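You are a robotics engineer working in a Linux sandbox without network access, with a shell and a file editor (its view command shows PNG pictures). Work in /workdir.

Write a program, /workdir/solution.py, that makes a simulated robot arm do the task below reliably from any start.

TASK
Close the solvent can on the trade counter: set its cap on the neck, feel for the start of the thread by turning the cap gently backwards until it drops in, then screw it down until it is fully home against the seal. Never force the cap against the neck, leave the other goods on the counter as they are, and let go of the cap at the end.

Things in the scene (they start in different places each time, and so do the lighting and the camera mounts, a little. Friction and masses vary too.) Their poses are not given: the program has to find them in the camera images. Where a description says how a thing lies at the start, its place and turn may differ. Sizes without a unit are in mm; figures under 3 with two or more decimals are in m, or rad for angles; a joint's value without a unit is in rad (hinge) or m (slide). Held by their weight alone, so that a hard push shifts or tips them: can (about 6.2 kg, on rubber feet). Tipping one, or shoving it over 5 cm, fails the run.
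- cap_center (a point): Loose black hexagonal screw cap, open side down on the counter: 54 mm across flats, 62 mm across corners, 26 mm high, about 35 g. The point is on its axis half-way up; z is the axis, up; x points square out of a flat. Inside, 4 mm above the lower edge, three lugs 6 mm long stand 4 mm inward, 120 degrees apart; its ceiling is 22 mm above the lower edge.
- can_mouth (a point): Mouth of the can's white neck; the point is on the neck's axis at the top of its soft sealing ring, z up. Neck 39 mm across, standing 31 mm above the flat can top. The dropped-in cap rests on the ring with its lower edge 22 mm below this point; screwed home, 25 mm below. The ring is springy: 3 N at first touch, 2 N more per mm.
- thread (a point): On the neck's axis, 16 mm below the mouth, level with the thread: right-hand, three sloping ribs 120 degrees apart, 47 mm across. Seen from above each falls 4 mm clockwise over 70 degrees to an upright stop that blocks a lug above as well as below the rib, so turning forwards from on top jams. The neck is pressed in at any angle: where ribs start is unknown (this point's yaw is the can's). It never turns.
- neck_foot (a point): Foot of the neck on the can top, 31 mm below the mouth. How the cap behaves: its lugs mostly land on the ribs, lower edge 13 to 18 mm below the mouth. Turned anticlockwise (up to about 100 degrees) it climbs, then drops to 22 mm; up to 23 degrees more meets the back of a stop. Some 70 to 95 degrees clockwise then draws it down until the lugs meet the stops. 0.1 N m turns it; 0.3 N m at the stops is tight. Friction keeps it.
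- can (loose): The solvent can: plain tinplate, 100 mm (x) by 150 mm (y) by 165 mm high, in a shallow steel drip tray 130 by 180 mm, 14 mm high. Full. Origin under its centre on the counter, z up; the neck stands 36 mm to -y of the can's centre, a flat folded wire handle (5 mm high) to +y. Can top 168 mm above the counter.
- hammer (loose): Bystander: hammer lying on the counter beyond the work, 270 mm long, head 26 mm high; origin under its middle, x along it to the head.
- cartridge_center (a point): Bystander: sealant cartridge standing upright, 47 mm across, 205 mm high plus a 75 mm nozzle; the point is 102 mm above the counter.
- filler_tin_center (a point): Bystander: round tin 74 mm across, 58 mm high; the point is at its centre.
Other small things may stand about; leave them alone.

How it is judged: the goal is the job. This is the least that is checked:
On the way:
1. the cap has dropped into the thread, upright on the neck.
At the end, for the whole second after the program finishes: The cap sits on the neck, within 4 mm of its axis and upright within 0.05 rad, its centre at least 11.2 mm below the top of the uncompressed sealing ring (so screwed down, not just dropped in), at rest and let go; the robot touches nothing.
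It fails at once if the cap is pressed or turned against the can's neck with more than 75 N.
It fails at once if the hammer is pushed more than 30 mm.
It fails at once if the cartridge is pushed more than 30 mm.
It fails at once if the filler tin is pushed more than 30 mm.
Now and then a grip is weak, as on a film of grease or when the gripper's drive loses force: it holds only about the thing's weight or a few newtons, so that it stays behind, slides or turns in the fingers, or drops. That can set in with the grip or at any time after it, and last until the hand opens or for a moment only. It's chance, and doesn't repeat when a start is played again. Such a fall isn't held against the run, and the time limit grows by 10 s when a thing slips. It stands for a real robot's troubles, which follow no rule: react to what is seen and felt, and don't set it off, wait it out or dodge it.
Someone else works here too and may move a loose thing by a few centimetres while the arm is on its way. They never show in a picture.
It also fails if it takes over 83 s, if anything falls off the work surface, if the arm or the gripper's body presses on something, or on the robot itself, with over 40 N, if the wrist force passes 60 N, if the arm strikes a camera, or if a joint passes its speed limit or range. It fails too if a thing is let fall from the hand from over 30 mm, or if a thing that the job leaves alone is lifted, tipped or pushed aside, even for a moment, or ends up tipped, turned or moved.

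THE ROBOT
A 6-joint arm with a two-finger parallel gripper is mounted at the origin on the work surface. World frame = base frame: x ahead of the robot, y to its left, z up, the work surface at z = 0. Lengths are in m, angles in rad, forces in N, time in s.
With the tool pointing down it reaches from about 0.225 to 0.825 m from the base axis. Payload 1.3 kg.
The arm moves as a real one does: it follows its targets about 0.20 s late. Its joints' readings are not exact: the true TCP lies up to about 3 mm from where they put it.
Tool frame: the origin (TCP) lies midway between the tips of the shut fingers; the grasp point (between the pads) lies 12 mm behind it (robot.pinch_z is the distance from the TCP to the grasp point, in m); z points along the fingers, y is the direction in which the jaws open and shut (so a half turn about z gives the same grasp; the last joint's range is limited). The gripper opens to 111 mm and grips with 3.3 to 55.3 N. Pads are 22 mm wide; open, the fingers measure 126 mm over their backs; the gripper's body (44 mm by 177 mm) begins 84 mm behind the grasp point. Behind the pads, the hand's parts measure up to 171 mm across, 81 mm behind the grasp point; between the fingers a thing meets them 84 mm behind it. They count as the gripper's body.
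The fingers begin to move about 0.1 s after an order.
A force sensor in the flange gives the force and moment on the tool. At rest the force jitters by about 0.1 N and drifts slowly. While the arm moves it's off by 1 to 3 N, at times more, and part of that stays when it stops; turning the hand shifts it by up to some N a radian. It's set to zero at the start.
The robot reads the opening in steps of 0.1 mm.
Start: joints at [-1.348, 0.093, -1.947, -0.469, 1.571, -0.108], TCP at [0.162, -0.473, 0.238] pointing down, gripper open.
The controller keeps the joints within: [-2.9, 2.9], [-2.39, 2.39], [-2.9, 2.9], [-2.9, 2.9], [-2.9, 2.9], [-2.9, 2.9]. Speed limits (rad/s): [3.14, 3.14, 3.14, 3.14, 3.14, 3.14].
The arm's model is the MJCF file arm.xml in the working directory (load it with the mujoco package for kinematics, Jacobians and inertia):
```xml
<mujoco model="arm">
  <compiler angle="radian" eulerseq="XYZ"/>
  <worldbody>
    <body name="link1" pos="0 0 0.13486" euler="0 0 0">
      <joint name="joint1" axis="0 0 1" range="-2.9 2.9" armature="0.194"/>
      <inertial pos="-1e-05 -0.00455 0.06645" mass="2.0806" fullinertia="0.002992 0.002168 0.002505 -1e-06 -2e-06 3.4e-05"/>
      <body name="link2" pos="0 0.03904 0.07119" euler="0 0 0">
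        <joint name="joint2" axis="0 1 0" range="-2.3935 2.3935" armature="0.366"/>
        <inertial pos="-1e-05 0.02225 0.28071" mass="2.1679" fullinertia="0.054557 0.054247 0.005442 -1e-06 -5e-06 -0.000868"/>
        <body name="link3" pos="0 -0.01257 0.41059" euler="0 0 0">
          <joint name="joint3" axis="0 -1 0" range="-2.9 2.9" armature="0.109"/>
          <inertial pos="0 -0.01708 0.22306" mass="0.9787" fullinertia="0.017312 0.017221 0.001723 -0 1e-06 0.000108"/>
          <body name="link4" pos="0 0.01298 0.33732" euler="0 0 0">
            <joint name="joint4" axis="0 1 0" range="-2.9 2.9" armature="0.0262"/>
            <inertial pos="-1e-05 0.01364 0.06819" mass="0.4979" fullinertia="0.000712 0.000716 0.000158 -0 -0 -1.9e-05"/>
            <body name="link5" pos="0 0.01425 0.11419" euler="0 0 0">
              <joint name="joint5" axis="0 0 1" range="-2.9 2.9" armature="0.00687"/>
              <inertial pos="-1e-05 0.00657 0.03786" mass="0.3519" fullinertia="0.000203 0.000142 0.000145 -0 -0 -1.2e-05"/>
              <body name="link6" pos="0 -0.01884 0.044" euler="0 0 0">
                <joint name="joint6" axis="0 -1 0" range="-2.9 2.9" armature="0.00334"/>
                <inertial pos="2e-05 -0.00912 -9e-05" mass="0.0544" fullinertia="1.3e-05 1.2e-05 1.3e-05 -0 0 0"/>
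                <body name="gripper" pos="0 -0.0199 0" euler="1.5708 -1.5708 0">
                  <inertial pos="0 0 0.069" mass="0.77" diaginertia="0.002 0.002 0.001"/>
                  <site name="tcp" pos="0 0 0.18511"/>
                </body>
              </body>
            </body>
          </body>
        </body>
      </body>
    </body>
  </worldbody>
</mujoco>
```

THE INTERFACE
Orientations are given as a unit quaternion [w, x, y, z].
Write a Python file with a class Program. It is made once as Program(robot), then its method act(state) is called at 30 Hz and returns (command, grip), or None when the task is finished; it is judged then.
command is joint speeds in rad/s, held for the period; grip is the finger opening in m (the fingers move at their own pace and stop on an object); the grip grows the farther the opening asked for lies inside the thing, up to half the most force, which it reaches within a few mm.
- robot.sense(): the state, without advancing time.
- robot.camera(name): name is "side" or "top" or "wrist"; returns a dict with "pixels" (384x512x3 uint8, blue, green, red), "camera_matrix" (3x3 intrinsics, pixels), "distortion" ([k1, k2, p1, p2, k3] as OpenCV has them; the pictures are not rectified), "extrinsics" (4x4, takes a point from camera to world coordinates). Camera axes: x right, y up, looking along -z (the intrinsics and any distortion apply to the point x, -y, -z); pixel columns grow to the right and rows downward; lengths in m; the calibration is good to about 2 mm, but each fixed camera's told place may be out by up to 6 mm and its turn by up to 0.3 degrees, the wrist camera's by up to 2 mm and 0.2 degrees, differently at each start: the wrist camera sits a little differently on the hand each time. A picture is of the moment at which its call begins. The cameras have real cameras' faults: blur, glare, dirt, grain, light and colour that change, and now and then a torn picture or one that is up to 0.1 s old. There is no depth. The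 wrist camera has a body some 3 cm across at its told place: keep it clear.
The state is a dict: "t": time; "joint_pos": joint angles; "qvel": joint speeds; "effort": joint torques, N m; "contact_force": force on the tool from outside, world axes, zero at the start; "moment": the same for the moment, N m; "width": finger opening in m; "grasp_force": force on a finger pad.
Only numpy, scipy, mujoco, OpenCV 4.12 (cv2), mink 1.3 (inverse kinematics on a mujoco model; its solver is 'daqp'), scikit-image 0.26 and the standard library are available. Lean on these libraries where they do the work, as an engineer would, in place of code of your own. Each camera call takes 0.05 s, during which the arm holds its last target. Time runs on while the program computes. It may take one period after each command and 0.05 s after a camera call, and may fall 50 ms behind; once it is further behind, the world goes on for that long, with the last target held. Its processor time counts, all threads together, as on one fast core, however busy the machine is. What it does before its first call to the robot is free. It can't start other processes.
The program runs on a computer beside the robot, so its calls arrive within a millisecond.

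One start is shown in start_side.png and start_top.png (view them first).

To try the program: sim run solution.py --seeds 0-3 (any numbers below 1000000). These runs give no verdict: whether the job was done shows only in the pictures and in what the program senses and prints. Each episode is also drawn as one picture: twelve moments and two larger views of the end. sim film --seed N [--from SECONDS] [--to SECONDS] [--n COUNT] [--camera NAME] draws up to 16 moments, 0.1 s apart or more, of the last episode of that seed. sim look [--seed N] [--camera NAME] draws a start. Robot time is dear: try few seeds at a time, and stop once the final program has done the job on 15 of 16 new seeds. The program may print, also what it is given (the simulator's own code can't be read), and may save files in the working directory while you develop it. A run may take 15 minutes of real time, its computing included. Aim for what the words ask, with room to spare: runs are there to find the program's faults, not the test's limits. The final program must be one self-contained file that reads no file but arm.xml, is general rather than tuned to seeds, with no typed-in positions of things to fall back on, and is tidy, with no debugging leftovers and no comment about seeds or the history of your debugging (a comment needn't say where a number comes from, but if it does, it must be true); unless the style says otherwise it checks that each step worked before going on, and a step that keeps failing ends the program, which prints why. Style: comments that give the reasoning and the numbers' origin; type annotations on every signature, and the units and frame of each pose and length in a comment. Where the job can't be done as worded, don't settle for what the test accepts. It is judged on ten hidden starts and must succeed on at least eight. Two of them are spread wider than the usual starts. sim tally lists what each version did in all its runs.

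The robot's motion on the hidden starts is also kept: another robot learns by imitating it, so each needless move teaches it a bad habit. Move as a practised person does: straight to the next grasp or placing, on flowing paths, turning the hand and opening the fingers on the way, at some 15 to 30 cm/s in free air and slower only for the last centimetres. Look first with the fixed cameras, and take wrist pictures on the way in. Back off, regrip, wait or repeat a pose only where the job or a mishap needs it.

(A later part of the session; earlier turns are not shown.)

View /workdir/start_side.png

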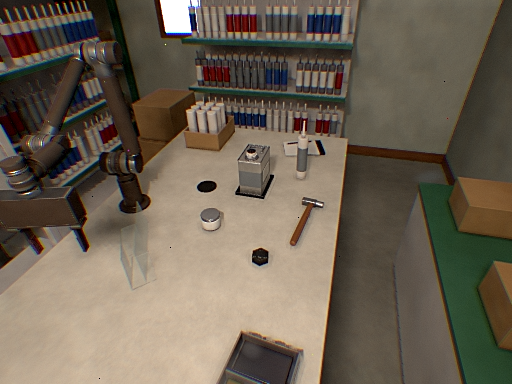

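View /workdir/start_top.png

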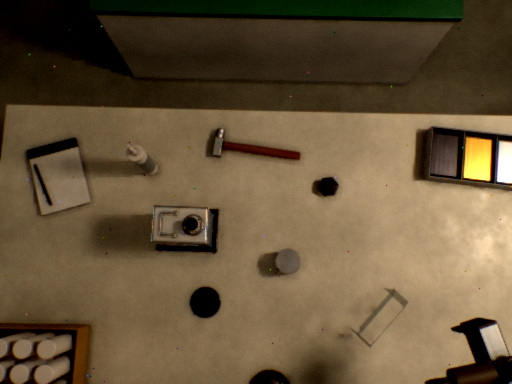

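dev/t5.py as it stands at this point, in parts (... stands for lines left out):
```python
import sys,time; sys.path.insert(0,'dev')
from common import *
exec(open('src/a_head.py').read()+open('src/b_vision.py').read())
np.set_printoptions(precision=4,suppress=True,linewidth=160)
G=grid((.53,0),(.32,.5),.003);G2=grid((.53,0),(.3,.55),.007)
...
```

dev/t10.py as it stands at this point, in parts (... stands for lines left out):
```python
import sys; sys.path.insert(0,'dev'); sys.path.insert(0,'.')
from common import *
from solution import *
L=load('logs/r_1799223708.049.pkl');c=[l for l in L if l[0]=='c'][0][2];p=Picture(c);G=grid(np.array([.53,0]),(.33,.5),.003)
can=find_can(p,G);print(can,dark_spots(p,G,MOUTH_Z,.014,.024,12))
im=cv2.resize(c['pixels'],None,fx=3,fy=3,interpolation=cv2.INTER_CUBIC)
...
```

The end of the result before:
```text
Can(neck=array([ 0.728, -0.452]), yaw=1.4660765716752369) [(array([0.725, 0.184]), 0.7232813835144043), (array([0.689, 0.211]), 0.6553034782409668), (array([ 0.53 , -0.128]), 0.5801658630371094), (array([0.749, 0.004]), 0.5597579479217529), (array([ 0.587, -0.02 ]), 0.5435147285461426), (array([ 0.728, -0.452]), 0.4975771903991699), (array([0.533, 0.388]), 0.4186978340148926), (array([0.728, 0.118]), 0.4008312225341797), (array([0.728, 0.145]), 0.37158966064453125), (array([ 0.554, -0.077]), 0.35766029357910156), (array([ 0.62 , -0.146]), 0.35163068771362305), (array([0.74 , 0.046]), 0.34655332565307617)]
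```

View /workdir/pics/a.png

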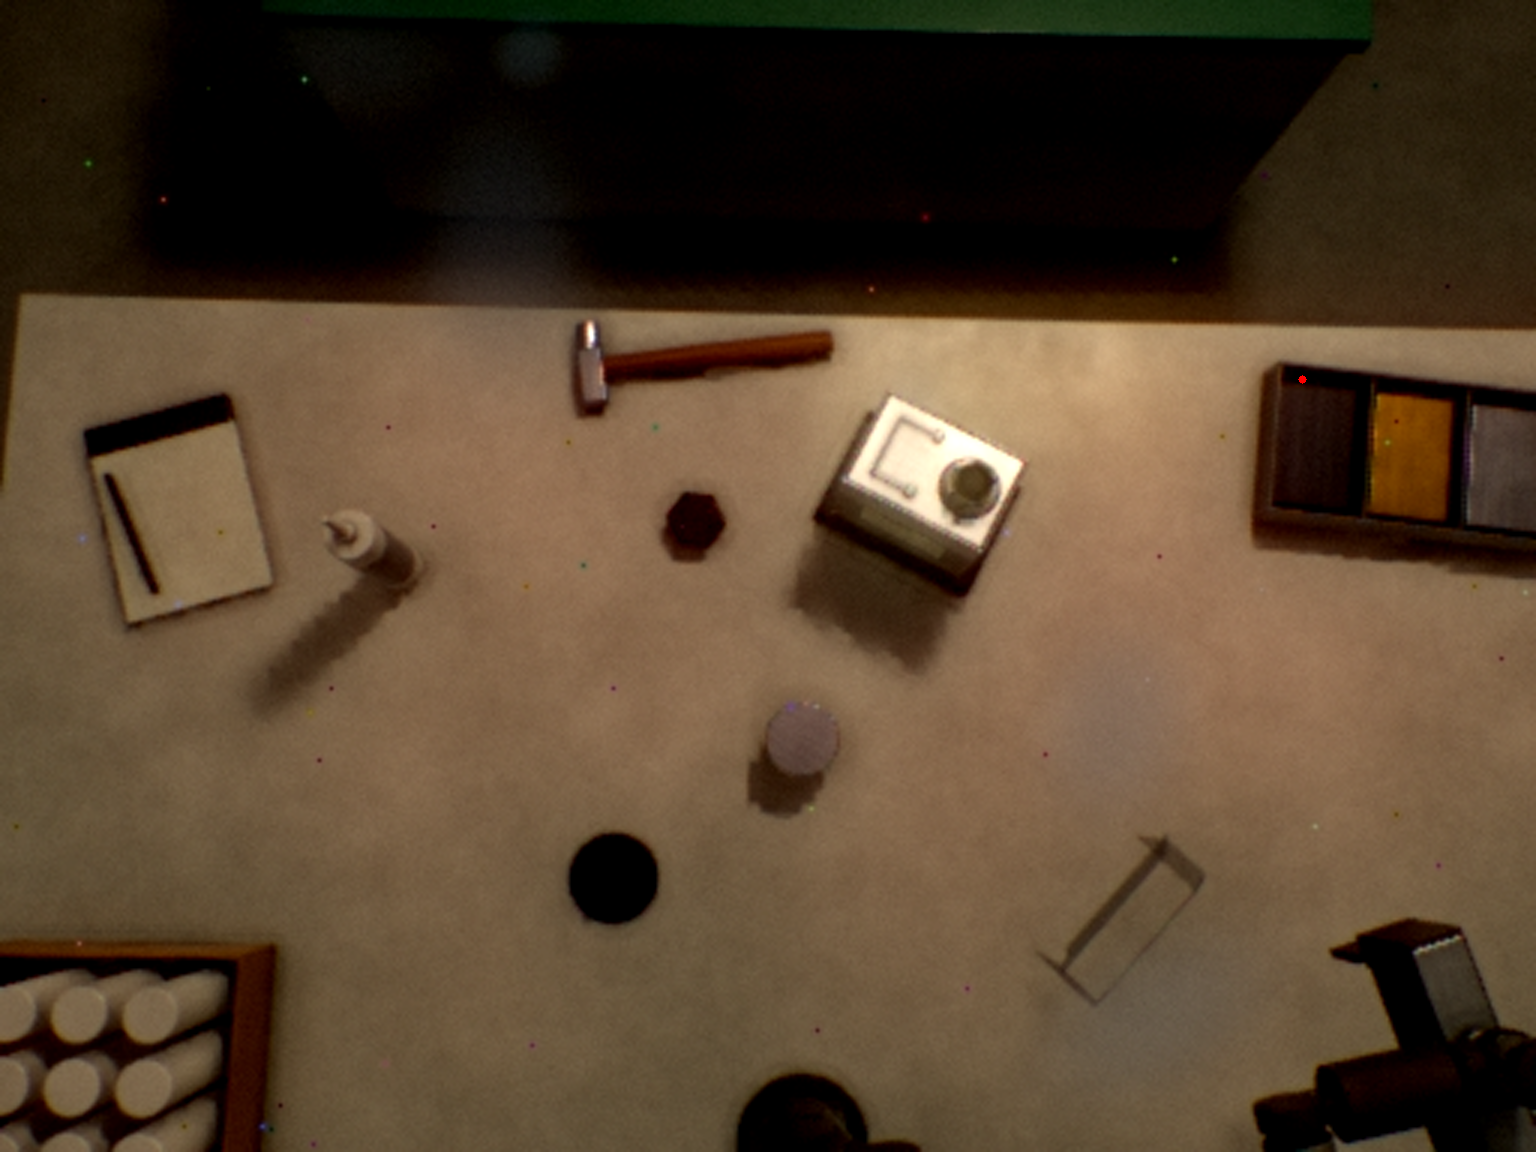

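```bash
cd /workdir; mkdir -p tops; time (for s in $(seq 1000 1119); do f=$(sim look --seed $s --camera top | awk '{print $2}'); mv $f tops/$s.png; done); ls tops | wc -l
```

```text
120

real	8m41.524s
user	0m5.809s
sys	0m1.570s
```

```bash
cd /workdir; python - <<'E'
s=open('src/b_vision.py').read()
a=s.index('def find_can');b=s.index('def find_cap')
s=s[:a]+'''def circle_votes(picture: Picture, places: Array, z: float, radius: float) -> Array:
    """For each place of a grid at height `z`: how well (-1 to 1) the edge directions about it fit a
    dark disc of `radius` (all in m). Directions survive shadow and glare better than darkness."""
    step = places[1, 0, 0] - places[0, 0, 0]
    slopes = np.array(np.gradient(picture.read(at_height(places, z))))
    slopes /= np.linalg.norm(slopes, axis=0) + 0.03
    half = int(radius / step) + 3
    around = step * np.mgrid[-half:half + 1, -half:half + 1]
    band = np.exp(-((np.linalg.norm(around, axis=0) - radius) / step) ** 2)
    return sum(cv2.filter2D(slopes[k], -1, around[k] * band / (radius * band.sum())) for k in (0, 1))


def find_can(picture: Picture, places: Array) -> Can | None:
    """The can in a picture from above: a round dark mouth with the top's four edges about it."""
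    along = np.linspace(-0.85, 0.85, 8)[:, None]
    normals = unit(np.arange(4) * np.pi / 2)[:, None]
    sides = (normals + along * turned(normals, np.pi / 2)) * CAN_HALF + [0, NECK_OFFSET]
    probes = sides[:, :, None] + normals[:, :, None] * np.linspace(-0.006, 0.006, 5)[:, None]
    yaws = np.radians(np.arange(0, 360, 4))
    probes = np.array([turned(probes, yaw) for yaw in yaws])  # yaw, side, along, across, xy
    round_about = unit(np.arange(12) * np.pi / 6)
    votes = circle_votes(picture, places, MOUTH_Z, RING_RADIUS)
    best, best_score = None, 0.0
    ALL.clear()
    for i, j in highest_peaks(votes, 16):
        neck = places[i, j]
        steps = np.diff(picture.read(at_height(neck + probes, CAN_TOP)), axis=-1)
        # A geometric mean, as all four sides have to be there.
        edges = np.exp(np.log(np.abs(np.median(steps, axis=2)).max(-1) + 0.01).mean(-1))
        contrast = (np.percentile(picture.read(at_height(neck + 0.034 * round_about, CAN_TOP)), 25)
                    - picture.read(at_height(neck + 0.010 * round_about, MOUTH_Z)).mean())
        score = edges.max() * votes[i, j] * np.sqrt(np.clip(contrast, 0, 0.5))
        ALL.append((score,len(ALL),edges.max(),votes[i,j],contrast,*neck))
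        if score > best_score:
            best, best_score = Can(neck, float(yaws[edges.argmax()])), score
    return best
ALL=[]

'''+s[b:]
a=s.index('def find_mouth');b=s.index('    fits = [fit_outline(picture, ring')
s=s[:a]+'''def find_mouth(picture: Picture, near: Array) -> Sighting | None:
    """The can's mouth in a wrist picture, within 7 cm of `near` (world x and y, m)."""
    places = grid(near, (0.09, 0.09), 0.001)
    votes = circle_votes(picture, places, MOUTH_Z, RING_RADIUS)
'''+s[b:]
open('src/b_vision.py','w').write(s)
E
sh dev/build.sh
cat > dev/t11.py <<'E'
import sys,time; sys.path.insert(0,'dev'); sys.path.insert(0,'.')
from common import *
import solution
from solution import *
np.set_printoptions(precision=3,suppress=True,linewidth=160)
D=starts();E=np.mean([d['top'][0]['extrinsics'] for d in D],0);shots=[]
for f in sorted(glob.glob('tops/*.png')): shots.append((f,dict(D[0]['top'][0],extrinsics=E,pixels=cv2.imread(f))))
shots+=[(f'd{i}',d['top'][0]) for i,d in enumerate(D)]+[('bad',[l for l in load('logs/r_1799223708.049.pkl') if l[0]=='c'][0][2])]
G=grid(np.array([.53,0]),(.33,.5),.003);ims=[];R=[];P=[]
for n,c in shots:
    p=Picture(c);can=find_can(p,G);A=sorted(getattr(solution,'ALL',[(1,)*7]*2),reverse=True);cap=can and find_cap(p,G,0,8,can)
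    R.append((A[0][0]/max(A[1][0],1e-9),n,np.array(A[0]),np.array(A[1])))
    im=(255*(c['pixels']/255)**.7).astype(np.uint8)
    if not cap: print('MISSING',n)
    else:
        P.append([*can.neck,np.degrees(wrapped(can.yaw,2*np.pi)),*cap.xy,can.distance(cap.xy,CAN_HALF),cap.support,cap.growth*1e3])
        cv2.circle(im,tuple(p.pixels(at_height(cap.xy,.026)).round().astype(int).tolist()),3,(0,255,0),-1)
        cv2.polylines(im,[p.pixels(at_height(can.neck+turned(np.array([[1,1],[1,-1],[-1,-1],[-1,1]])*CAN_HALF+[0,.036],can.yaw),CAN_TOP)).round().astype(np.int32)],True,(0,0,255))
    ims.append(cv2.resize(im[110:300,110:400],None,fx=.6,fy=.6,interpolation=cv2.INTER_AREA))
for r in sorted(R,key=lambda r:r[0])[:8]: print(r)
print('min best',min(r[2][0] for r in R),'max second',max(r[3][0] for r in R),'max rank',max(r[2][1] for r in R));print(np.min(P,0),np.max(P,0))
cv2.imwrite('pics/a.png',tile(ims,11))
E
python dev/t11.py
```

View /workdir/pics/a.png

```text
(np.float32(1.4592035), 'tops/1072.png', array([0.191, 0.   , 0.297, 0.907, 2.004, 0.632, 0.19 ]), array([0.131, 4.   , 0.261, 0.709, 0.914, 0.611, 0.193]))
(np.float32(1.4668428), 'tops/1088.png', array([ 0.151,  0.   ,  0.264,  0.808,  1.401,  0.422, -0.134]), array([ 0.103,  3.   ,  0.228,  0.637,  1.061,  0.428, -0.11 ]))
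(np.float32(1.5256559), 'tops/1098.png', array([ 0.145,  0.   ,  0.233,  0.883,  1.761,  0.509, -0.083]), array([ 0.095,  7.   ,  0.218,  0.617,  0.767,  0.491, -0.071]))
(np.float32(1.532477), 'tops/1055.png', array([ 0.131,  0.   ,  0.205,  0.901,  1.74 ,  0.449, -0.278]), array([ 0.085,  3.   ,  0.18 ,  0.682,  0.48 ,  0.431, -0.263]))
(np.float32(1.558525), 'tops/1020.png', array([0.204, 0.   , 0.313, 0.92 , 1.974, 0.587, 0.181]), array([0.131, 5.   , 0.284, 0.65 , 0.557, 0.566, 0.169]))
(np.float32(1.5686312), 'tops/1079.png', array([0.082, 0.   , 0.149, 0.775, 0.922, 0.47 , 0.238]), array([0.052, 4.   , 0.159, 0.603, 0.297, 0.47 , 0.22 ]))
(np.float32(1.5955559), 'tops/1011.png', array([ 0.169,  0.   ,  0.265,  0.902,  2.034,  0.416, -0.227]), array([ 0.106,  6.   ,  0.231,  0.648,  1.266,  0.413, -0.203]))
(np.float32(1.6074101), 'tops/1119.png', array([ 0.128,  0.   ,  0.212,  0.853,  1.21 ,  0.482, -0.281]), array([ 0.079,  5.   ,  0.19 ,  0.623,  0.45 ,  0.47 , -0.26 ]))
min best 0.07654876261949539 max second 0.13066409528255463 max rank 5.0
[  0.359  -0.335 -36.      0.353  -0.291   0.094   0.667   0.143] [ 0.713  0.292 36.     0.713  0.318  0.514  1.     4.383]
```

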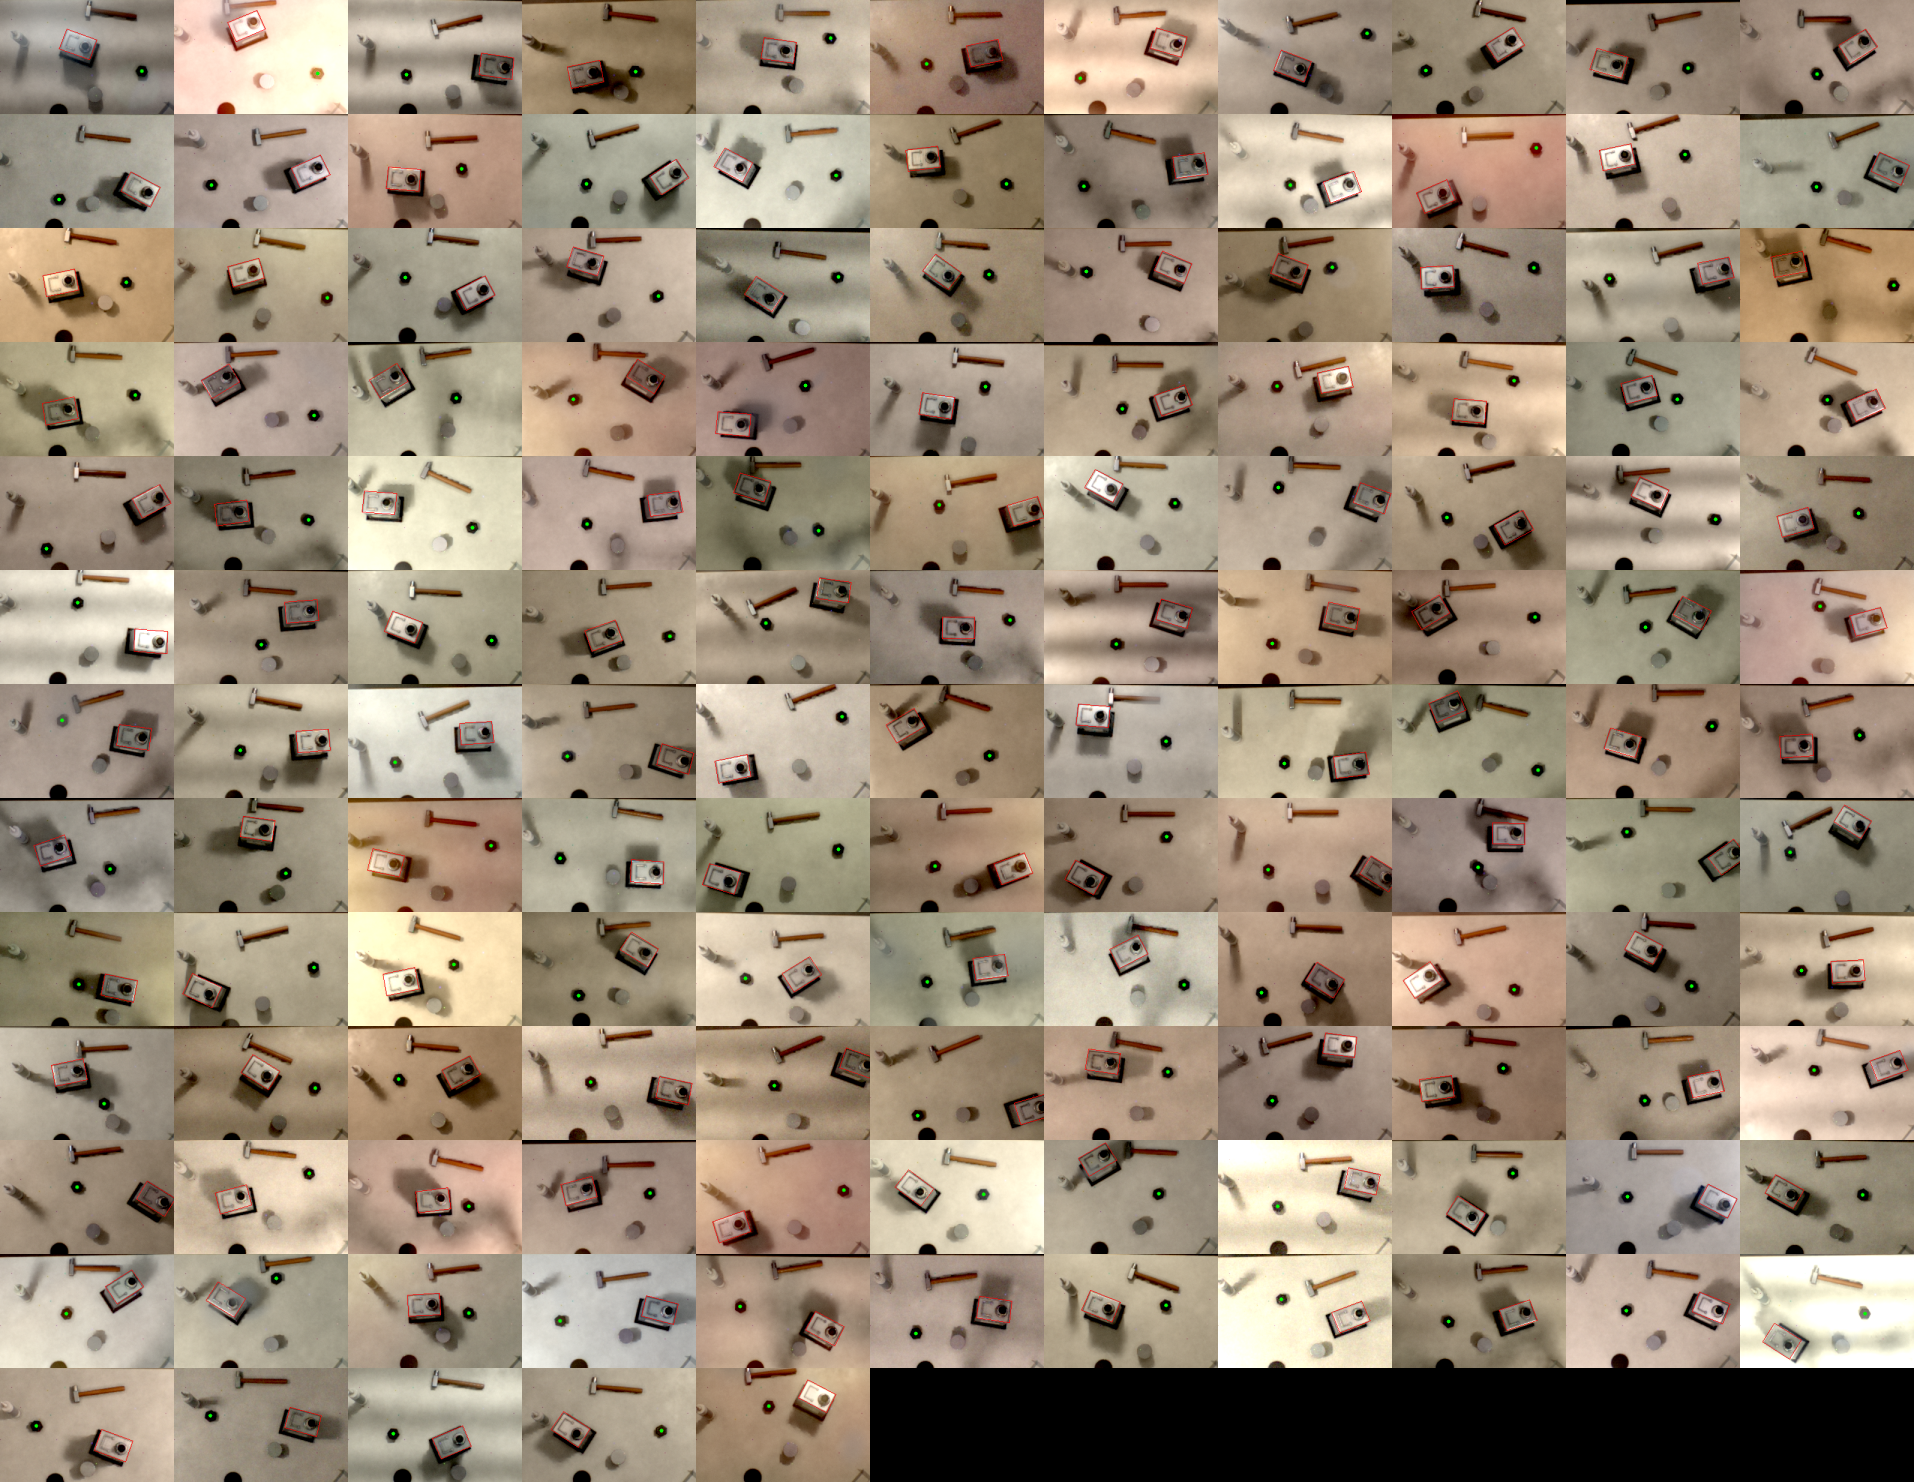

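```bash
cd /workdir; python - <<'E'
s=open('src/b_vision.py').read()
s=s.replace("    ALL.clear()\n","").replace("        ALL.append((score,len(ALL),edges.max(),votes[i,j],contrast,*neck))\n","").replace("ALL=[]\n","\n")
s=s.replace("    best, best_score = None, 0.0\n    for i, j in highest_peaks(votes, 16)","    best, best_score = None, 0.03  # real cans score 0.07 and more\n    for i, j in highest_peaks(votes, 16)")
s=s.replace("fit.support > 0.7 and","fit.support > 0.6 and")
s=s.replace('''        if seen.support > 0.5 and abs(seen.growth) < 1.5 * picture.pixel_size(at_height(xy, top)) + 0.0005 and contrast > 0.3 and score > best_score:
''','''        right_size = abs(seen.growth) < 2 * picture.pixel_size(at_height(xy, top)) + 0.0005
        if seen.support > 0.5 and right_size and contrast > 0.2 and score > best_score:
''')
open('src/b_vision.py','w').write(s)

s=open('src/c_motion.py').read()
s=s.replace('''    things = [(can.distance(xy, TRAY_HALF), 0.014),
              (can.distance(xy, CAN_HALF), CAN_TOP + 0.005),
              (np.linalg.norm(xy - can.neck, axis=-1) - 0.024, MOUTH_Z),
              (to_cartridge - CARTRIDGE_RADIUS - 0.005, CARTRIDGE_BODY),
              (to_cartridge - 0.012, CARTRIDGE_TIP)]
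''','''    things = [(np.linalg.norm(xy - can.neck, axis=-1) - 0.024, MOUTH_Z),  # gap beside it, its height
              (to_cartridge - CARTRIDGE_RADIUS - 0.005, CARTRIDGE_BODY),
              (to_cartridge - 0.012, CARTRIDGE_TIP)]
    if tcp[:, 2].min() < CAN_TOP:  # else the can's top is a floor to work on, not something to avoid
        things += [(can.distance(xy, TRAY_HALF), 0.014), (can.distance(xy, CAN_HALF), CAN_TOP + 0.005)]
''')
open('src/c_motion.py','w').write(s)

s=open('src/d_task.py').read()
def between(a,b,new):
    global s
    i=s.index(a);j=s.index(b,i);s=s[:i]+new+s[j:]
between('    def run(self)','    # ---- looking','''    def run(self) -> Steps:
        """The whole job; says why if it has to stop."""
        try:
            yield from self.close_can()
            self.report("the cap is screwed home")
        except Failure as reason:
            self.report(f"giving up: {reason}")
        if self.grip == OPEN:
            yield from self.rise(0.06)

    def report(self, message: object) -> None:
        """Print a message with the time."""
        print(f"{self.state['t']:.1f} s: {message}")

    def close_can(self) -> Steps:
        """Do the steps in order; after a mishap, take up the job from wherever the cap has got to."""
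        cap: Array | None = self.survey()  # None once the cap is in the hand or on the neck
        threaded = False
        for _ in range(MISHAPS + 1):
            try:
                if cap is not None:
                    yield from self.pick(cap)
                if self.grip == OPEN:
                    threaded = yield from self.regrip(threaded)
                else:
                    threaded = False
                    yield from self.carry()
                yield from self.set_on_neck()
                free = 0.0 if threaded else (yield from self.find_thread())
                threaded = True
                yield from self.screw_down(free)
                yield from self.let_go()
                seen = self.see_cap_on_neck()
                # Where the outline is too faint, the felt drop, turn and stop have to do.
                if seen is None or seen[0] > IN_THREAD:
                    return
                raise Mishap("the cap is tight but stands too high")
            except Mishap as reason:
                self.report(reason)
                cap = yield from self.recover()
        raise Failure("too many mishaps")

    def recover(self) -> Steps:
        """Free the hand after a mishap and return the cap's place as `survey` does, or None if it is on
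        the neck. A cap that is still held above the neck is kept for a fresh approach."""
        self.speed = 0.0
        at_neck = np.linalg.norm(self.pose[:2] - self.can.neck) < 0.02
        if at_neck and self.holds_cap() and self.depth() < PAST_MOUTH:
            return None
        if at_neck and self.depth() > -0.01:
            yield from self.let_go()
            if self.see_cap_on_neck():
                return None
        self.grip = OPEN
        floor = MOUTH_Z if self.can.distance(self.pose[:2], CAN_HALF) < 0 else 0.0
        yield from self.rise(max(floor + 0.07 - self.arm.target[2], 0.0))
        for attempt in range(6):
            if attempt == 3:  # the hand may hide it from both cameras: draw back towards the base
                yield from self.rise(max(MOUTH_Z + 0.07 - self.arm.target[2], 0.0))
                yield from self.go(self.arm.target - np.r_[0.09 * unit(self.pose[3]), 0, 0])
            wrist, below = self.look("wrist"), grid(self.pose[:2], (0.21, 0.21), 0.003)
            cap = find_cap(wrist, below, 0.0, 4, self.can) or find_cap(self.look("top"), self.workspace, 0.0, 8, self.can)
            if cap:
                return np.r_[cap.xy, 0.0, cap.yaw]
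            cap = find_cap(wrist, below, CAN_TOP, 4)
            if cap and self.can.distance(cap.xy, CAN_HALF) < 0 and np.linalg.norm(cap.xy - self.can.neck) > 0.04:
                return np.r_[cap.xy, CAN_TOP + 0.002, cap.yaw]
            cap = find_cap(wrist, below, MOUTH_Z - 0.015, 4)
            if cap and np.linalg.norm(cap.xy - self.can.neck) < 0.012:
                self.axis = self.can.neck
                yield from self.go(np.r_[self.axis, MOUTH_Z + 0.045, self.pose[3]])
                return None
            yield from self.hold(0.3)  # a fallen cap may still be rolling
        raise Failure("the cap is nowhere to be seen upright")

''')
between('    def find_cap_again','    def see_cap_on_neck','')
between('    def see_cap_on_neck','    # ---- free motion','''    def see_cap_on_neck(self) -> tuple[float, float] | None:
        """With the fingers open: the lower edge's depth below the mouth (m), a flat's heading (rad).

        The camera looks at the neck aslant, so the cap's height follows from where its line of sight
        meets the neck's axis.
        """
        sightings = []
        top = MOUTH_Z - IN_THREAD + CAP_HEIGHT
        for _ in range(6):
            picture = self.look("wrist")
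            outline = cap_outline(picture.eye, top - CAP_HEIGHT)
            cap = max((fit_outline(picture, outline, self.axis, self.pose[3] + np.pi / 2 + turn, 0.008)
                       for turn in (0.0, 0.35, -0.35)), key=lambda fit: fit.support)
            if cap.support > 0.42:
                sight = cap.xy - picture.eye[:2]
                scale = np.dot(self.axis - picture.eye[:2], sight) / np.dot(sight, sight)
                sightings.append((IN_THREAD + (scale - 1) * (picture.eye[2] - top), cap.yaw))
            if len(sightings) == 3:
                self.report(f'DBG seen {np.round(sightings,4).tolist()} {cap.support:.2f}')
                return sorted(sightings)[1]
        return None

''')
between('        route = self.route_to_neck()','    # ---- on the neck','''        route = self.route_to_neck()
        mouths: list[Array] = []
        held: list[Array] = []  # the cap as in `in_hand`, were it still as high in the fingers as grasped
        grasped, next_look, waited = self.above_edge, 0.0, 0.0

        def watch(left: float) -> tuple[Array, float] | None:
            nonlocal next_look, waited
            if not self.holds_cap():
                raise Mishap("the cap slipped from the fingers")
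            # The first look at the cap is taken once it is clear of its shadow on the counter. The
            # mouth shows from 22 cm away until, at 3 cm, the cap hides it.
            near = np.linalg.norm(self.pose[:2] - self.can.neck) < 0.22 and self.pose[2] > MOUTH_Z
            if (near and left > 0.03 or not held and self.pose[2] > 0.08) and self.state["t"] >= next_look:
                next_look = self.state["t"] + 0.17
                picture = self.look("wrist")
                cap = self.see_cap_in_hand(picture, grasped)
                mouth = find_mouth(picture, self.can.neck) if near else None
                held.extend([] if cap is None else [cap])
                mouths.extend([mouth.xy] if mouth else [])
            if held:
                # A cap that has slid down the pads seems to have moved towards the camera; as grasped
                # it is within 2.5 mm of the TCP.
                first = held[0][0] if abs(held[0][0]) < 0.0025 else 0.0
                self.in_hand = np.median(held[-3:], axis=0)
                creep = self.in_hand[0] - first if self.in_hand[0] - first > 0.0012 else 0.0
                self.in_hand[0] -= creep
                self.above_edge = grasped + creep * CAMERA_SLANT
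            self.axis = agreed(mouths) if mouths else self.can.neck
            error = np.r_[self.axis - turned(self.in_hand, route.yaws[-1]) - self.can.neck, self.above_edge - grasped, 0]
            waited += PERIOD * (self.speed == 0)
            if len(mouths) >= (2 if waited < 1.0 else 1):
                return error, 0.0
            if waited > 2.0:
                raise Failure("the wrist camera does not show the can's mouth")
            return error, 0.075

        yield from self.travel(route, 0.12, 0.02, watch)
        self.report(f'DBG mouths {((np.array(mouths)-self.axis)*1e3).round(1).tolist()} top {((self.can.neck-self.axis)*1e3).round(1)} held {(np.array(held)[:,0]*1e3).round(1)} {self.above_edge*1e3:.1f}')
        self.can.neck = self.axis
        self.sensor.tare()

    def see_cap_in_hand(self, picture: Picture, above_edge: float) -> Array | None:
        """The held cap as in `in_hand` (m), supposing the TCP is `above_edge` (m) over its lower edge."""
        outline = cap_outline(picture.eye, self.pose[2] - above_edge)
        cap = max((fit_outline(picture, outline, self.pose[:2] + ahead * unit(self.pose[3]),
                               self.pose[3] + np.pi / 2, 0.005) for ahead in (0.0, 0.006)),
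                  key=lambda fit: fit.support)
        return turned(cap.xy - self.pose[:2], -self.pose[3]) if cap.support > 0.45 else None

''')
s=s.replace('''        if not self.holds_cap() or self.state["grasp_force"] < 15 or self.depth() > 0.031:
''','''        # A slack grip is borne with until the cap is over the neck, where it is safe to let go.
        slack = self.state["grasp_force"] < FIRM and self.depth() > 0.013
        if slack or not self.holds_cap() or self.depth() > 0.030:
''').replace('["grasp_force"] > 15','["grasp_force"] > FIRM').replace("self.depth() > 0.009:  #","self.depth() > PAST_MOUTH:  #")
between('    def set_on_neck','    def find_thread','''    def set_on_neck(self) -> Steps:
        """Lower the cap over the neck until its lugs rest on the ribs, or lower.

        The neck takes the cap from about 3 mm off. Farther off, the side of the cap that is nearest
        the neck's axis catches on the mouth, and the moment tells which side that is.
        """
        for _ in range(6):
            yield from self.sink()
            self.report(f'DBG landed {self.depth()*1e3:.1f} {self.felt.round(2)} moved {((self.axis-self.can.neck)*1e3).round(1)}')
            if self.depth() > PAST_MOUTH:
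                return
            wrench = np.zeros(6)
            for _ in range(10):
                yield self.press(PRESS)
                wrench += self.felt
            if self.depth() > PAST_MOUTH:
                continue
            moment = wrench[3:] + np.cross([0, 0, FLANGE_TO_TCP + self.above_edge], wrench[:3])  # about the cap
            towards = np.array([-moment[1], moment[0]]) / np.linalg.norm(moment[:2])
            self.report(f"the cap caught on the mouth DBG {towards} {np.linalg.norm(moment[:2])/wrench[2]}")
            step = 0.0025 if self.depth() > 0.002 else 0.004  # caught by a lug, or by its lower edge
            self.arm.target[2] = self.pose[2] + 0.004
            yield from self.go(self.arm.target + np.r_[step * towards, 0, 0])
        raise Mishap("the cap will not go over the neck")

''')
between('    def regrip','@@@' if False else '        raise Failure("the fingers do not hold the cap")','''    def regrip(self, threaded: bool) -> Steps:
        """Take the cap afresh where it sits on the neck, leaving the wrist room for the coming turns.
        Returns whether it is still in the thread, given whether it was felt to drop in."""
        seen = self.see_cap_on_neck()
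        if seen is None:
            raise Mishap("the cap is not to be seen on the neck")
        depth, flat = seen
        threaded = threaded and depth > IN_THREAD
        yaw = self.pose[3] + wrapped(flat + np.pi / 2 - self.pose[3], np.pi / 3)
        outward = np.arctan2(self.axis[1], self.axis[0])
        while yaw - outward < WRIST_ROOM[0]:
            yaw += np.pi / 3
        while not threaded and yaw - outward > WRIST_ROOM[1]:
            yaw -= np.pi / 3
        self.above_edge = GRASP_HEIGHT
        yield from self.go(np.r_[self.axis - turned(self.in_hand, yaw), MOUTH_Z - depth + GRASP_HEIGHT, yaw])
        self.sensor.tare()
        yield from self.close_fingers()
        return threaded
''')
s=s.replace('        raise Failure("the fingers do not hold the cap")\n','')
s=s.replace('''        self.speed = 0.0
        yield from self.hold(0.2)
''','''        self.speed = 0.0
        yield from self.hold(0.2)
''')
s=s.replace('''        for _ in range(round(seconds / PERIOD)):
            yield self.arm.command(self.arm.target)
''','''        for _ in range(round(seconds / PERIOD)):
            if self.state["width"] > OPEN - 0.002:
                self.sensor.note_free(self.pose[3], self.raw)
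            yield self.arm.command(self.arm.target)
''')
s=s.replace("2 * np.pi), -0.9, 0.65)","2 * np.pi), *WRIST_ROOM)").replace('''camera leading, as far as the wrist
        keeps 120 degrees for turning backwards and 105 for screwing down."""''','''camera leading, as far as allowed."""''')
s=s.replace("for _ in range(TRIES):\n            self.overhead","for _ in range(4):\n            self.overhead")
s=s.replace("np.linalg.norm(error[:2]) > 0.015 or abs(error[3]) > 0.25:  # it has been moved","np.linalg.norm(error[:2]) > 0.02 or abs(error[3]) > 0.3:  # it has been moved")
s=s.replace("(0.33, 0.50)","(0.33, 0.55)")
s=s.replace('''                self.stop_turning(0.02)
                if start - self.pose[3] < 0.6 * free:
                    raise Mishap("the cap stuck early")
''','''                self.stop_turning(0.02)
                if start - self.pose[3] < 0.8 * free:
                    raise Mishap("the cap stuck early")
''')
open('src/d_task.py','w').write(s)
s=open('src/a_head.py').read()
s=s.replace('''TRIES = 4  # for each step
''','''FIRM = 15.0  # N on a pad: a grip with less has gone slack
PAST_MOUTH = 0.009  # m of depth: between lugs on the mouth (4 mm) and on the ribs (13 mm or more)
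IN_THREAD = 0.0205  # m of depth: between lugs on the ribs (18 mm at most) and dropped in (22 mm)
# Hand yaw from straight outward, rad, that leaves the wrist 110 degrees for screwing down and 125
# for turning backwards.
WRIST_ROOM = (-0.9, 0.65)
MISHAPS = 6  # more than this and the program gives up
''').replace('''WRIST_RANGE = 2.85  # rad, just inside joint 6's range
''','''WRIST_RANGE = 2.85  # rad, just inside joint 6's range
FLANGE_TO_TCP = 0.185  # m, from arm.xml; moments are read about the flange
CAMERA_SLANT = 145 / 81  # the wrist camera is 145 mm above a held cap's top and 81 mm beside it
''')
open('src/a_head.py','w').write(s)
E
sh dev/build.sh; python dev/q.py "[dict(aim=a) for a in ([0,-4.5],[5,6])]+[{'phase':'carry','after':a,'for':.3,'slack':3} for a in (0.1,0.8,1.3,1.9,2.6)]+[{'phase':'carry','after':1.2,'for':.04,'slack':.6}]"; sh dev/r.sh dev/injected.py 22-29
```

```text
seed 22: stopped at 93.01 s: out of time (93.01 s, 0.05 s of it while the program computed)
  peaks : {'wrist_N': 27.32, 'joint_speed': 0.97}
    SCENARIO {'aim': [5, 6]}
    logs/r_1799224446.670.pkl
    7.9 s: DBG mouths [[0.9, -1.9], [0.4, -0.6], [0.3, -0.2], [0.0, 0.0], [-0.4, 0.5], [-0.2, 0.8]] top [-0.8  3.4] held [1.8 1.9 1.9 1.9 1.9 1.9 2.1 2.  2.3] 6.6
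    9.8 s: DBG landed 9.8 [-2.4  -0.71  3.68 -0.08  0.52 -0.01] moved [0.2 0.3]
    13.1 s: the cap has not dropped into the thread
    13.7 s: DBG seen [[0.0109, 4.4324], [0.0108, 4.4285], [0.0108, 4.4295]] 0.73
    13.7 s: DBG seen [[0.0107, 4.428], [0.0106, 4.4244], [0.0106, 4.4236]] 0.71
    20.5 s: the cap finds nothing to rest on
    22.9 s: DBG mouths [[-65.5, -36.2], [0.3, -0.9], [0.0, -1.0], [0.1, -0.6], [0.0, 0.0], [-0.3, 0.6], [-0.3, 0.6]] top [6.  3.9] held [2.] 6.0
    23.8 s: DBG landed -5.9 [-0.43  0.01  3.72 -0.04  0.04 -0.01] moved [ 1.  -1.1]
    24.1 s: the cap caught on the mouth DBG [ 0.72116901 -0.69275916] 0.022008079871325317
    26.6 s: DBG landed 3.6 [ 5.42  1.11  3.81  0.2  -1.17 -0.03] moved [ 3.8 -2.5]
    26.9 s: the cap caught on the mouth DBG [ 0.9963758  -0.08506042] 0.047520605862546646
    27.9 s: DBG landed 4.8 [ 2.19  0.82  4.65  0.1  -0.46 -0.01] moved [ 4.8 -2.4]
    28.2 s: the cap caught on the mouth DBG [ 0.88948718 -0.45696012] 0.007222832719705079
    28.9 s: DBG landed 4.9 [-1.75  0.04  5.7   0.01  0.38 -0.01] moved [ 5.3 -2.4]
    29.2 s: the cap caught on the mouth DBG [ 0.80863253 -0.58831406] 0.0036810341079442006
    33.8 s: the cap finds nothing to rest on
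    36.4 s: DBG mouths [[-48.0, -73.0], [-48.4, -73.9], [-57.1, -80.9], [0.0, 0.3], [-0.4, 0.4], [-0.6, -0.0], [-0.4, 0.0], [-0.0, 0.1], [0.0, -0.0], [0.4, 0.0], [1.0, -0.0]] top [5.6 6.5] held [2.8 2.9 5.1 5.3 5.2 5.2 5.4 5.3 5.3 5.3 5.1] 15.5
    38.1 s: DBG landed 10.7 [-0.91  0.51  4.19  0.08  0.09  0.01] moved [0.6 1.5]
    41.0 s: DBG dropped 10.7 20.8 turned 79 past 11
    45.6 s: DBG tight 23.7 turned 95 free 69 run 0.11
    46.2 s: DBG seen [[0.0173, 2.2148], [0.0171, 2.2264], [0.0172, 2.2253]] 0.65
    46.2 s: the cap is tight but stands too high
    46.9 s: DBG seen [[0.0168, 2.1428], [0.0165, 2.1567], [0.016, 2.2422]] 0.58
    46.9 s: DBG seen [[0.0158, 2.2374], [0.0161, 2.2332], [0.0156, 2.2224]] 0.54
    48.3 s: DBG landed 14.2 [-5.   -0.83  4.73 -0.12  0.93  0.02] moved [4.8 1.5]
    51.5 s: DBG backstop 13.7 14.9 turned 93
    52.3 s: DBG backstop 13.7 15.0 turned 94
    53.0 s: DBG backstop 13.7 15.0 turned 94
    53.7 s: DBG backstop 13.7 14.9 turned 93
    54.3 s: DBG backstop 13.7 14.8 turned 92
    55.0 s: DBG backstop 13.7 14.8 turned 91
    55.7 s: DBG backstop 13.7 14.7 turned 90
    56.3 s: DBG backstop 13.7 14.7 turned 89
    57.0 s: DBG backstop 13.7 14.7 turned 88
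    57.7 s: DBG backstop 13.7 14.7 turned 86
    58.3 s: DBG backstop 13.7 14.7 turned 85
    59.0 s: DBG backstop 13.7 14.6 turned 84
    59.7 s: DBG backstop 13.7 14.6 turned 83
    60.3 s: DBG backstop 13.7 14.6 turned 82
    60.4 s: the cap has not dropped into the thread
    61.0 s: DBG seen [[0.0179, 3.6605], [0.018, 3.6584], [0.018, 3.66]] 0.73
    61.0 s: DBG seen [[0.018, 3.6585], [0.018, 3.6625], [0.018, 3.66]] 0.73
    63.8 s: DBG landed 17.0 [-3.12 -4.18  4.3  -1.09  0.57  0.01] moved [4.2 2. ]
    64.8 s: DBG backstop 17.0 17.7 turned 10
    65.5 s: DBG backstop 17.0 17.8 turned 10
    66.2 s: DBG backstop 17.0 17.8 turned 10
    66.9 s: DBG backstop 17.0 17.8 turned 10
    67.6 s: DBG backstop 17.0 17.8 turned 10
    68.3 s: DBG backstop 17.0 17.8 turned 10
    69.0 s: DBG backstop 17.0 17.8 turned 10
    69.7 s: DBG backstop 17.0 17.8 turned 10
    70.4 s: DBG backstop 17.0 17.8 turned 10
    71.1 s: DBG backstop 17.0 17.8 turned 10
    71.8 s: DBG backstop 17.0 17.8 turned 10
    72.5 s: DBG backstop 17.0 17.8 turned 10
    73.2 s: DBG backstop 17.0 17.8 turned 10
    73.9 s: DBG backstop 17.0 17.8 turned 10
    74.6 s: DBG backstop 17.0 17.8 turned 10
    75.3 s: DBG backstop 17.0 17.8 turned 10
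    76.0 s: DBG backstop 17.0 17.8 turned 10
    76.0 s: the cap has not dropped into the thread
    76.6 s: DBG seen [[0.0191, 1.7293], [0.0192, 1.7282], [0.019, 1.7295]] 0.46
    76.6 s: DBG seen [[0.0193, 1.7411], [0.0193, 1.7393], [0.0192, 1.7408]] 0.46
    78.5 s: DBG landed 18.2 [-2.51 -0.46  4.   -0.13  0.52 -0.01] moved [5.6 2.2]
    79.2 s: DBG backstop 18.2 19.1 turned 1
    80.0 s: DBG backstop 18.2 19.1 turned 2
    80.8 s: DBG backstop 18.2 19.2 turned 2
    81.6 s: DBG backstop 18.2 19.1 turned 2
    82.4 s: DBG backstop 18.2 19.1 turned 2
    83.2 s: DBG backstop 18.2 19.2 turned 2
    84.0 s: DBG backstop 18.2 19.2 turned 2
    84.8 s: DBG backstop 18.2 19.2 turned 2
    85.6 s: DBG backstop 18.2 19.2 turned 2
    86.4 s: DBG backstop 18.2 19.1 turned 2
    87.2 s: DBG backstop 18.2 19.2 turned 2
    88.0 s: DBG backstop 18.2 19.2 turned 2
    88.8 s: DBG backstop 18.2 19.2 turned 2
    89.6 s: DBG backstop 18.2 19.2 turned 2
    90.4 s: DBG backstop 18.2 19.2 turned 2
    90.5 s: the cap has not dropped into the thread
seed 23: ran (22.77 s)
  peaks : {'wrist_N': 6.2, 'joint_speed': 0.45}; upsets: ['cap was moved 27 mm at 2.6 s']
    SCENARIO {'phase': 'carry', 'after': 0.8, 'for': 0.3, 'slack': 3}
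    logs/r_1799224446.910.pkl
    2.9 s: the cap is not where it was
    6.2 s: the cap slipped from the fingers
    12.2 s: DBG mouths [[0.4, -0.7], [0.3, -0.7], [0.1, -0.7], [0.2, -0.3], [0.0, 0.0], [-0.3, 0.1], [-0.3, 0.1]] top [ 1.8 -6.8] held [ 0.5  0.2 -0.1 -0.1  0.   0.  -0.1 -0.1 -0.   0. ] 6.6
    14.8 s: DBG landed 22.6 [-1.75  0.76  4.03  0.1   0.41 -0.01] moved [0.6 0.1]
    15.8 s: DBG backstop 22.6 23.2 turned 5
    19.9 s: DBG tight 25.1 turned 97 free 78 run -0.14
    20.5 s: DBG seen [[0.0254, -1.1425], [0.0254, -1.1459], [0.0253, -1.1435]] 0.88
    20.5 s: the cap is screwed home
seed 24: ran (20.18 s)
  peaks : {'wrist_N': 13.46, 'joint_speed': 0.61}; upsets: ['cap was moved 35 mm at 2.4 s']
    SCENARIO {'aim': [0, -4.5]}
    logs/r_1799224446.669.pkl
    3.0 s: the cap is not where it was
    9.1 s: DBG mouths [[0.2, -0.1], [0.2, 0.0], [0.0, 0.1], [-0.2, 0.5], [-0.3, -0.1]] top [-4.5  9.1] held [1.5 0.3 0.1 0.  0.1 0.1 0.2 0.2 0.2] 6.5
    11.6 s: DBG landed 18.1 [-2.59  0.75  4.72  0.33  0.64 -0.01] moved [1.3 2.5]
    13.9 s: DBG dropped 15.1 22.6 turned 71 past 9
    17.2 s: DBG tight 25.5 turned 79 free 67 run 0.13
    17.8 s: the cap is screwed home
seed 25: ran (23.13 s)
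  peaks : {'wrist_N': 6.02, 'joint_speed': 0.25}
    SCENARIO {'phase': 'carry', 'after': 0.1, 'for': 0.3, 'slack': 3}
    logs/r_1799224446.813.pkl
    4.0 s: the cap slipped from the fingers
    6.6 s: the cap slipped from the fingers
    12.0 s: DBG mouths [[-0.6, -0.3], [-0.2, -0.1], [-0.1, 0.0], [-0.1, -0.1], [0.0, 0.0], [0.0, 0.0], [0.2, -0.0]] top [-1.9  2.4] held [1.  1.1 0.8 0.8 0.8 0.8 0.9 1.  1.  1.1] 6.6
    14.4 s: DBG landed 23.0 [-2.99  0.27  4.28  0.03  0.51  0.01] moved [0.5 0.1]
    16.2 s: DBG backstop 23.0 24.1 turned 19
    20.3 s: DBG tight 25.2 turned 96 free 78 run 0.08
    20.9 s: DBG seen [[0.0246, 0.9207], [0.0246, 0.9246], [0.0247, 0.9247]] 0.81
    20.9 s: the cap is screwed home
seed 26: ran (24.8 s)
  peaks : {'wrist_N': 7.57, 'joint_speed': 0.28}
    SCENARIO {'phase': 'carry', 'after': 1.3, 'for': 0.3, 'slack': 3}
    logs/r_1799224505.969.pkl
    6.1 s: the cap slipped from the fingers
    7.8 s: the cap is not where it was
    14.0 s: DBG mouths [[0.4, -0.3], [0.2, -0.3], [0.0, 0.0], [-0.1, 0.4], [-0.2, 0.3]] top [-3.3  0.1] held [0.9 2.8 2.7 2.8 2.8 2.8 2.7 2.7 2.7] 9.8
    16.4 s: DBG landed 20.3 [-2.4  -0.37  4.03 -0.2   0.49 -0.04] moved [ 0.1 -0.8]
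    17.9 s: DBG backstop 20.3 21.1 turned 14
    21.9 s: DBG tight 24.0 turned 96 free 78 run 0.19
    22.6 s: DBG seen [[0.0233, -1.1417], [0.0232, -1.1383], [0.0232, -1.1387]] 0.98
    22.6 s: the cap is screwed home
seed 27: ran (75.38 s, 0.06 s of it while the program computed)
  peaks : {'wrist_N': 33.73, 'joint_speed': 0.57}; upsets: ['cap was moved 32 mm at 2.7 s']
    SCENARIO {'phase': 'carry', 'after': 1.9, 'for': 0.3, 'slack': 3}
    logs/r_1799224513.816.pkl
    3.0 s: the cap is not where it was
    7.3 s: the cap slipped from the fingers
    15.6 s: DBG mouths [[-0.2, -0.1], [0.0, -0.2], [0.0, -0.1], [0.2, 0.2], [-0.1, 0.2], [-0.2, 0.0]] top [ 9.1 -4.2] held [0.2 1.1 0.9 0.8 0.8 0.7 0.7 0.9 0.8 0.7] 6.4
    16.6 s: DBG landed 0.7 [-1.73  1.1   3.8   0.16  0.3  -0.02] moved [ 0.7 -0.3]
    16.9 s: the cap caught on the mouth DBG [ 0.55566853 -0.83140392] 0.008369710013141931
    18.5 s: DBG landed 0.7 [ 0.59  0.11  3.65 -0.05 -0.1  -0.01] moved [ 3.6 -3.7]
    18.8 s: the cap caught on the mouth DBG [-0.41076071 -0.91174319] 0.012105247843982866
    19.4 s: DBG landed 1.6 [ 2.14 -0.43  5.07 -0.14 -0.47  0.01] moved [ 1.7 -2.7]
    19.8 s: the cap caught on the mouth DBG [ 0.51137357 -0.85935853] 0.02049079321546415
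    21.6 s: DBG landed 0.8 [ 0.69 -1.36  3.81 -0.28 -0.11  0.  ] moved [  2.7 -12.6]
    21.9 s: the cap caught on the mouth DBG [-0.307726   -0.95147502] 0.017976585482505567
    22.5 s: DBG landed 1.5 [ 0.76 -0.72  5.08 -0.15 -0.18  0.  ] moved [  1.7 -10.1]
    22.9 s: the cap caught on the mouth DBG [ 0.73737955 -0.67547864] 0.003485129057593342
    24.6 s: DBG landed 1.0 [ 1.35 -0.99  4.05 -0.21 -0.26 -0.01] moved [  4.9 -18.2]
    24.9 s: the cap caught on the mouth DBG [-0.07249196 -0.997369  ] 0.005205343704076034
    25.5 s: the cap will not go over the neck
    28.2 s: DBG mouths [[-1.4, 0.7], [-0.6, 0.2], [-0.2, 0.0], [0.0, 0.0], [0.6, -0.2], [0.9, -0.7]] top [0.2 1.5] held [1.2 1.2 1.2 1.  0.7 0.8 0.7 0.8 0.8 0.8 0.9 0.9] 6.4
    29.2 s: DBG landed 0.9 [-1.36  1.03  4.06  0.19  0.29 -0.  ] moved [0.9 0.2]
    29.5 s: the cap caught on the mouth DBG [-0.9344609   0.35606576] 0.007720497939652145
    31.1 s: DBG landed 1.1 [-1.84  1.68  3.83  0.28  0.36  0.  ] moved [-3.6  1.6]
    31.4 s: the cap caught on the mouth DBG [-0.99415528 -0.10795958] 0.007206888047208063
    32.4 s: DBG landed 0.9 [-1.74  1.53  3.64  0.34  0.3   0.01] moved [-7.8  1.2]
    32.8 s: the cap caught on the mouth DBG [0.72850379 0.68504177] 0.01017804502633322
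    34.1 s: DBG landed 0.8 [-1.77  0.73  3.97  0.2   0.3  -0.01] moved [-4.2  3.2]
    34.5 s: the cap caught on the mouth DBG [0.12391359 0.99229301] 0.007368284838677698
    35.8 s: DBG landed 1.0 [-1.87  1.34  3.94  0.21  0.37 -0.03] moved [-3.2  8.8]
    36.1 s: the cap caught on the mouth DBG [-0.92937561 -0.36913545] 0.016516163755712885
    37.7 s: DBG landed 0.9 [ 0.5   1.83  3.82  0.35 -0.07  0.01] moved [-7.6  6.4]
    38.0 s: the cap caught on the mouth DBG [-0.55601305  0.83117356] 0.005255660339511305
    38.6 s: the cap will not go over the neck
    40.7 s: DBG mouths [[0.6, -0.0], [0.7, -0.1], [0.5, -0.1], [0.0, 0.0], [-0.4, 0.2], [-0.6, 0.4]] top [-0.7  0.2] held [1.1 1.1 1.1 1.1 1.  0.9 0.8 0.8 0.8] 6.4
    41.9 s: DBG landed 1.1 [-1.3   1.09  3.94  0.17  0.23 -0.01] moved [ 0.7 -0.4]
    42.2 s: the cap caught on the mouth DBG [-0.37517053 -0.92695581] 0.017007023669879873
    43.6 s: DBG landed 1.2 [-1.93  1.58  3.91  0.28  0.47  0.02] moved [-2.4 -5.6]
    43.9 s: the cap caught on the mouth DBG [-0.95878125 -0.28414524] 0.018641624413795944
    45.6 s: DBG landed 1.4 [-2.1   1.16  4.04  0.19  0.45 -0.01] moved [-4.8 -4.4]
    45.9 s: the cap caught on the mouth DBG [0.69839283 0.71571464] 0.003257532762596687
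    46.6 s: DBG landed 0.9 [-0.61 -1.07  3.67 -0.26  0.07 -0.05] moved [-4.7 -3.9]
    46.9 s: the cap caught on the mouth DBG [ 0.89043188 -0.45511654] 0.025893675458626485
    48.8 s: DBG landed 1.0 [ 0.97 -0.5   3.72 -0.17 -0.24 -0.  ] moved [ 2.7 -3.7]
    49.1 s: the cap caught on the mouth DBG [ 0.5718346  -0.82036894] 0.021951675943281648
    49.8 s: DBG landed 1.6 [-2.88  1.86  4.74  0.36  0.5  -0.01] moved [ 1.3 -3. ]
    50.1 s: the cap caught on the mouth DBG [ 0.16394813 -0.98646896] 0.006554007898774576
    50.6 s: the cap will not go over the neck
    52.8 s: DBG mouths [[-1.2, 0.0], [-0.4, 0.0], [0.0, 0.0], [0.4, -0.1], [0.7, -0.4]] top [0.5 0.1] held [0.9 0.9 1.  1.  0.7 0.7 0.8 0.9 0.9] 6.4
    53.8 s: DBG landed 1.0 [-2.29  0.82  4.12  0.27  0.4  -0.01] moved [ 0.5 -0.2]
    54.2 s: the cap caught on the mouth DBG [0.0320817  0.99948525] 0.015990216559753443
    55.6 s: DBG landed 1.0 [-1.66 -0.82  4.24 -0.09  0.38 -0.03] moved [0.3 3.6]
    56.0 s: the cap caught on the mouth DBG [-0.66662145  0.74539644] 0.01344494094848298
    56.9 s: DBG landed 0.9 [-1.61  0.23  4.    0.12  0.27 -0.03] moved [-2.   8.7]
    57.3 s: the cap caught on the mouth DBG [-0.38339602  0.92358405] 0.016496920603629502
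    58.6 s: DBG landed 1.0 [-2.14  0.2   4.05  0.16  0.45 -0.01] moved [-3.9  9.7]
    59.0 s: the cap caught on the mouth DBG [-0.174674    0.98462632] 0.017394492069569688
    60.5 s: DBG landed 1.0 [-1.08  0.41  4.13  0.18  0.35 -0.05] moved [-4.3 15.4]
    60.9 s: the cap caught on the mouth DBG [-0.73429172  0.67883405] 0.013746410981814592
    62.1 s: DBG landed 0.9 [-1.5   0.36  3.87  0.14  0.3  -0.01] moved [-7.7 17.6]
    62.5 s: the cap caught on the mouth DBG [-0.65206606  0.75816215] 0.020244459861409738
    63.0 s: the cap will not go over the neck
    67.8 s: the wrist camera does not show the cap
    72.7 s: the fingers met something on the way down
    73.2 s: giving up: too many mishaps
seed 28: ran (15.02 s)
  peaks : {'wrist_N': 25.49, 'joint_speed': 0.39}
    SCENARIO {'phase': 'carry', 'after': 2.6, 'for': 0.3, 'slack': 3}
    logs/r_1799224530.969.pkl
    6.6 s: the cap slipped from the fingers
    9.3 s: the fingers met something on the way down
    9.8 s: the fingers met something on the way down
    10.4 s: the fingers met something on the way down
    11.0 s: the fingers met something on the way down
    11.6 s: the fingers met something on the way down
    12.2 s: the fingers met something on the way down
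    12.8 s: giving up: too many mishaps
seed 29: ran (18.46 s, 0.07 s of it while the program computed)
  peaks : {'wrist_N': 6.72, 'joint_speed': 0.29}
    SCENARIO {'phase': 'carry', 'after': 1.2, 'for': 0.04, 'slack': 0.6}
    logs/r_1799224573.728.pkl
    7.6 s: DBG mouths [[-0.3, -0.4], [-0.3, -0.3], [-0.2, 0.0], [0.0, 0.2], [0.0, 0.0], [-0.1, -0.5], [0.2, -0.3]] top [2.6 3.6] held [1.9 1.5 1.4 1.4 1.3 1.4 1.4 1.3 1.3 1.3] 6.6
    9.9 s: DBG landed 23.0 [-1.94  0.03  4.01 -0.05  0.38 -0.01] moved [0.6 0.2]
    11.5 s: DBG backstop 23.0 23.8 turned 15
    15.6 s: DBG tight 25.3 turned 97 free 78 run -0.07
    16.2 s: DBG seen [[0.0251, 1.0574], [0.0248, 1.0546], [0.0248, 1.0541]] 0.94
    16.2 s: the cap is screwed home
8 run
```

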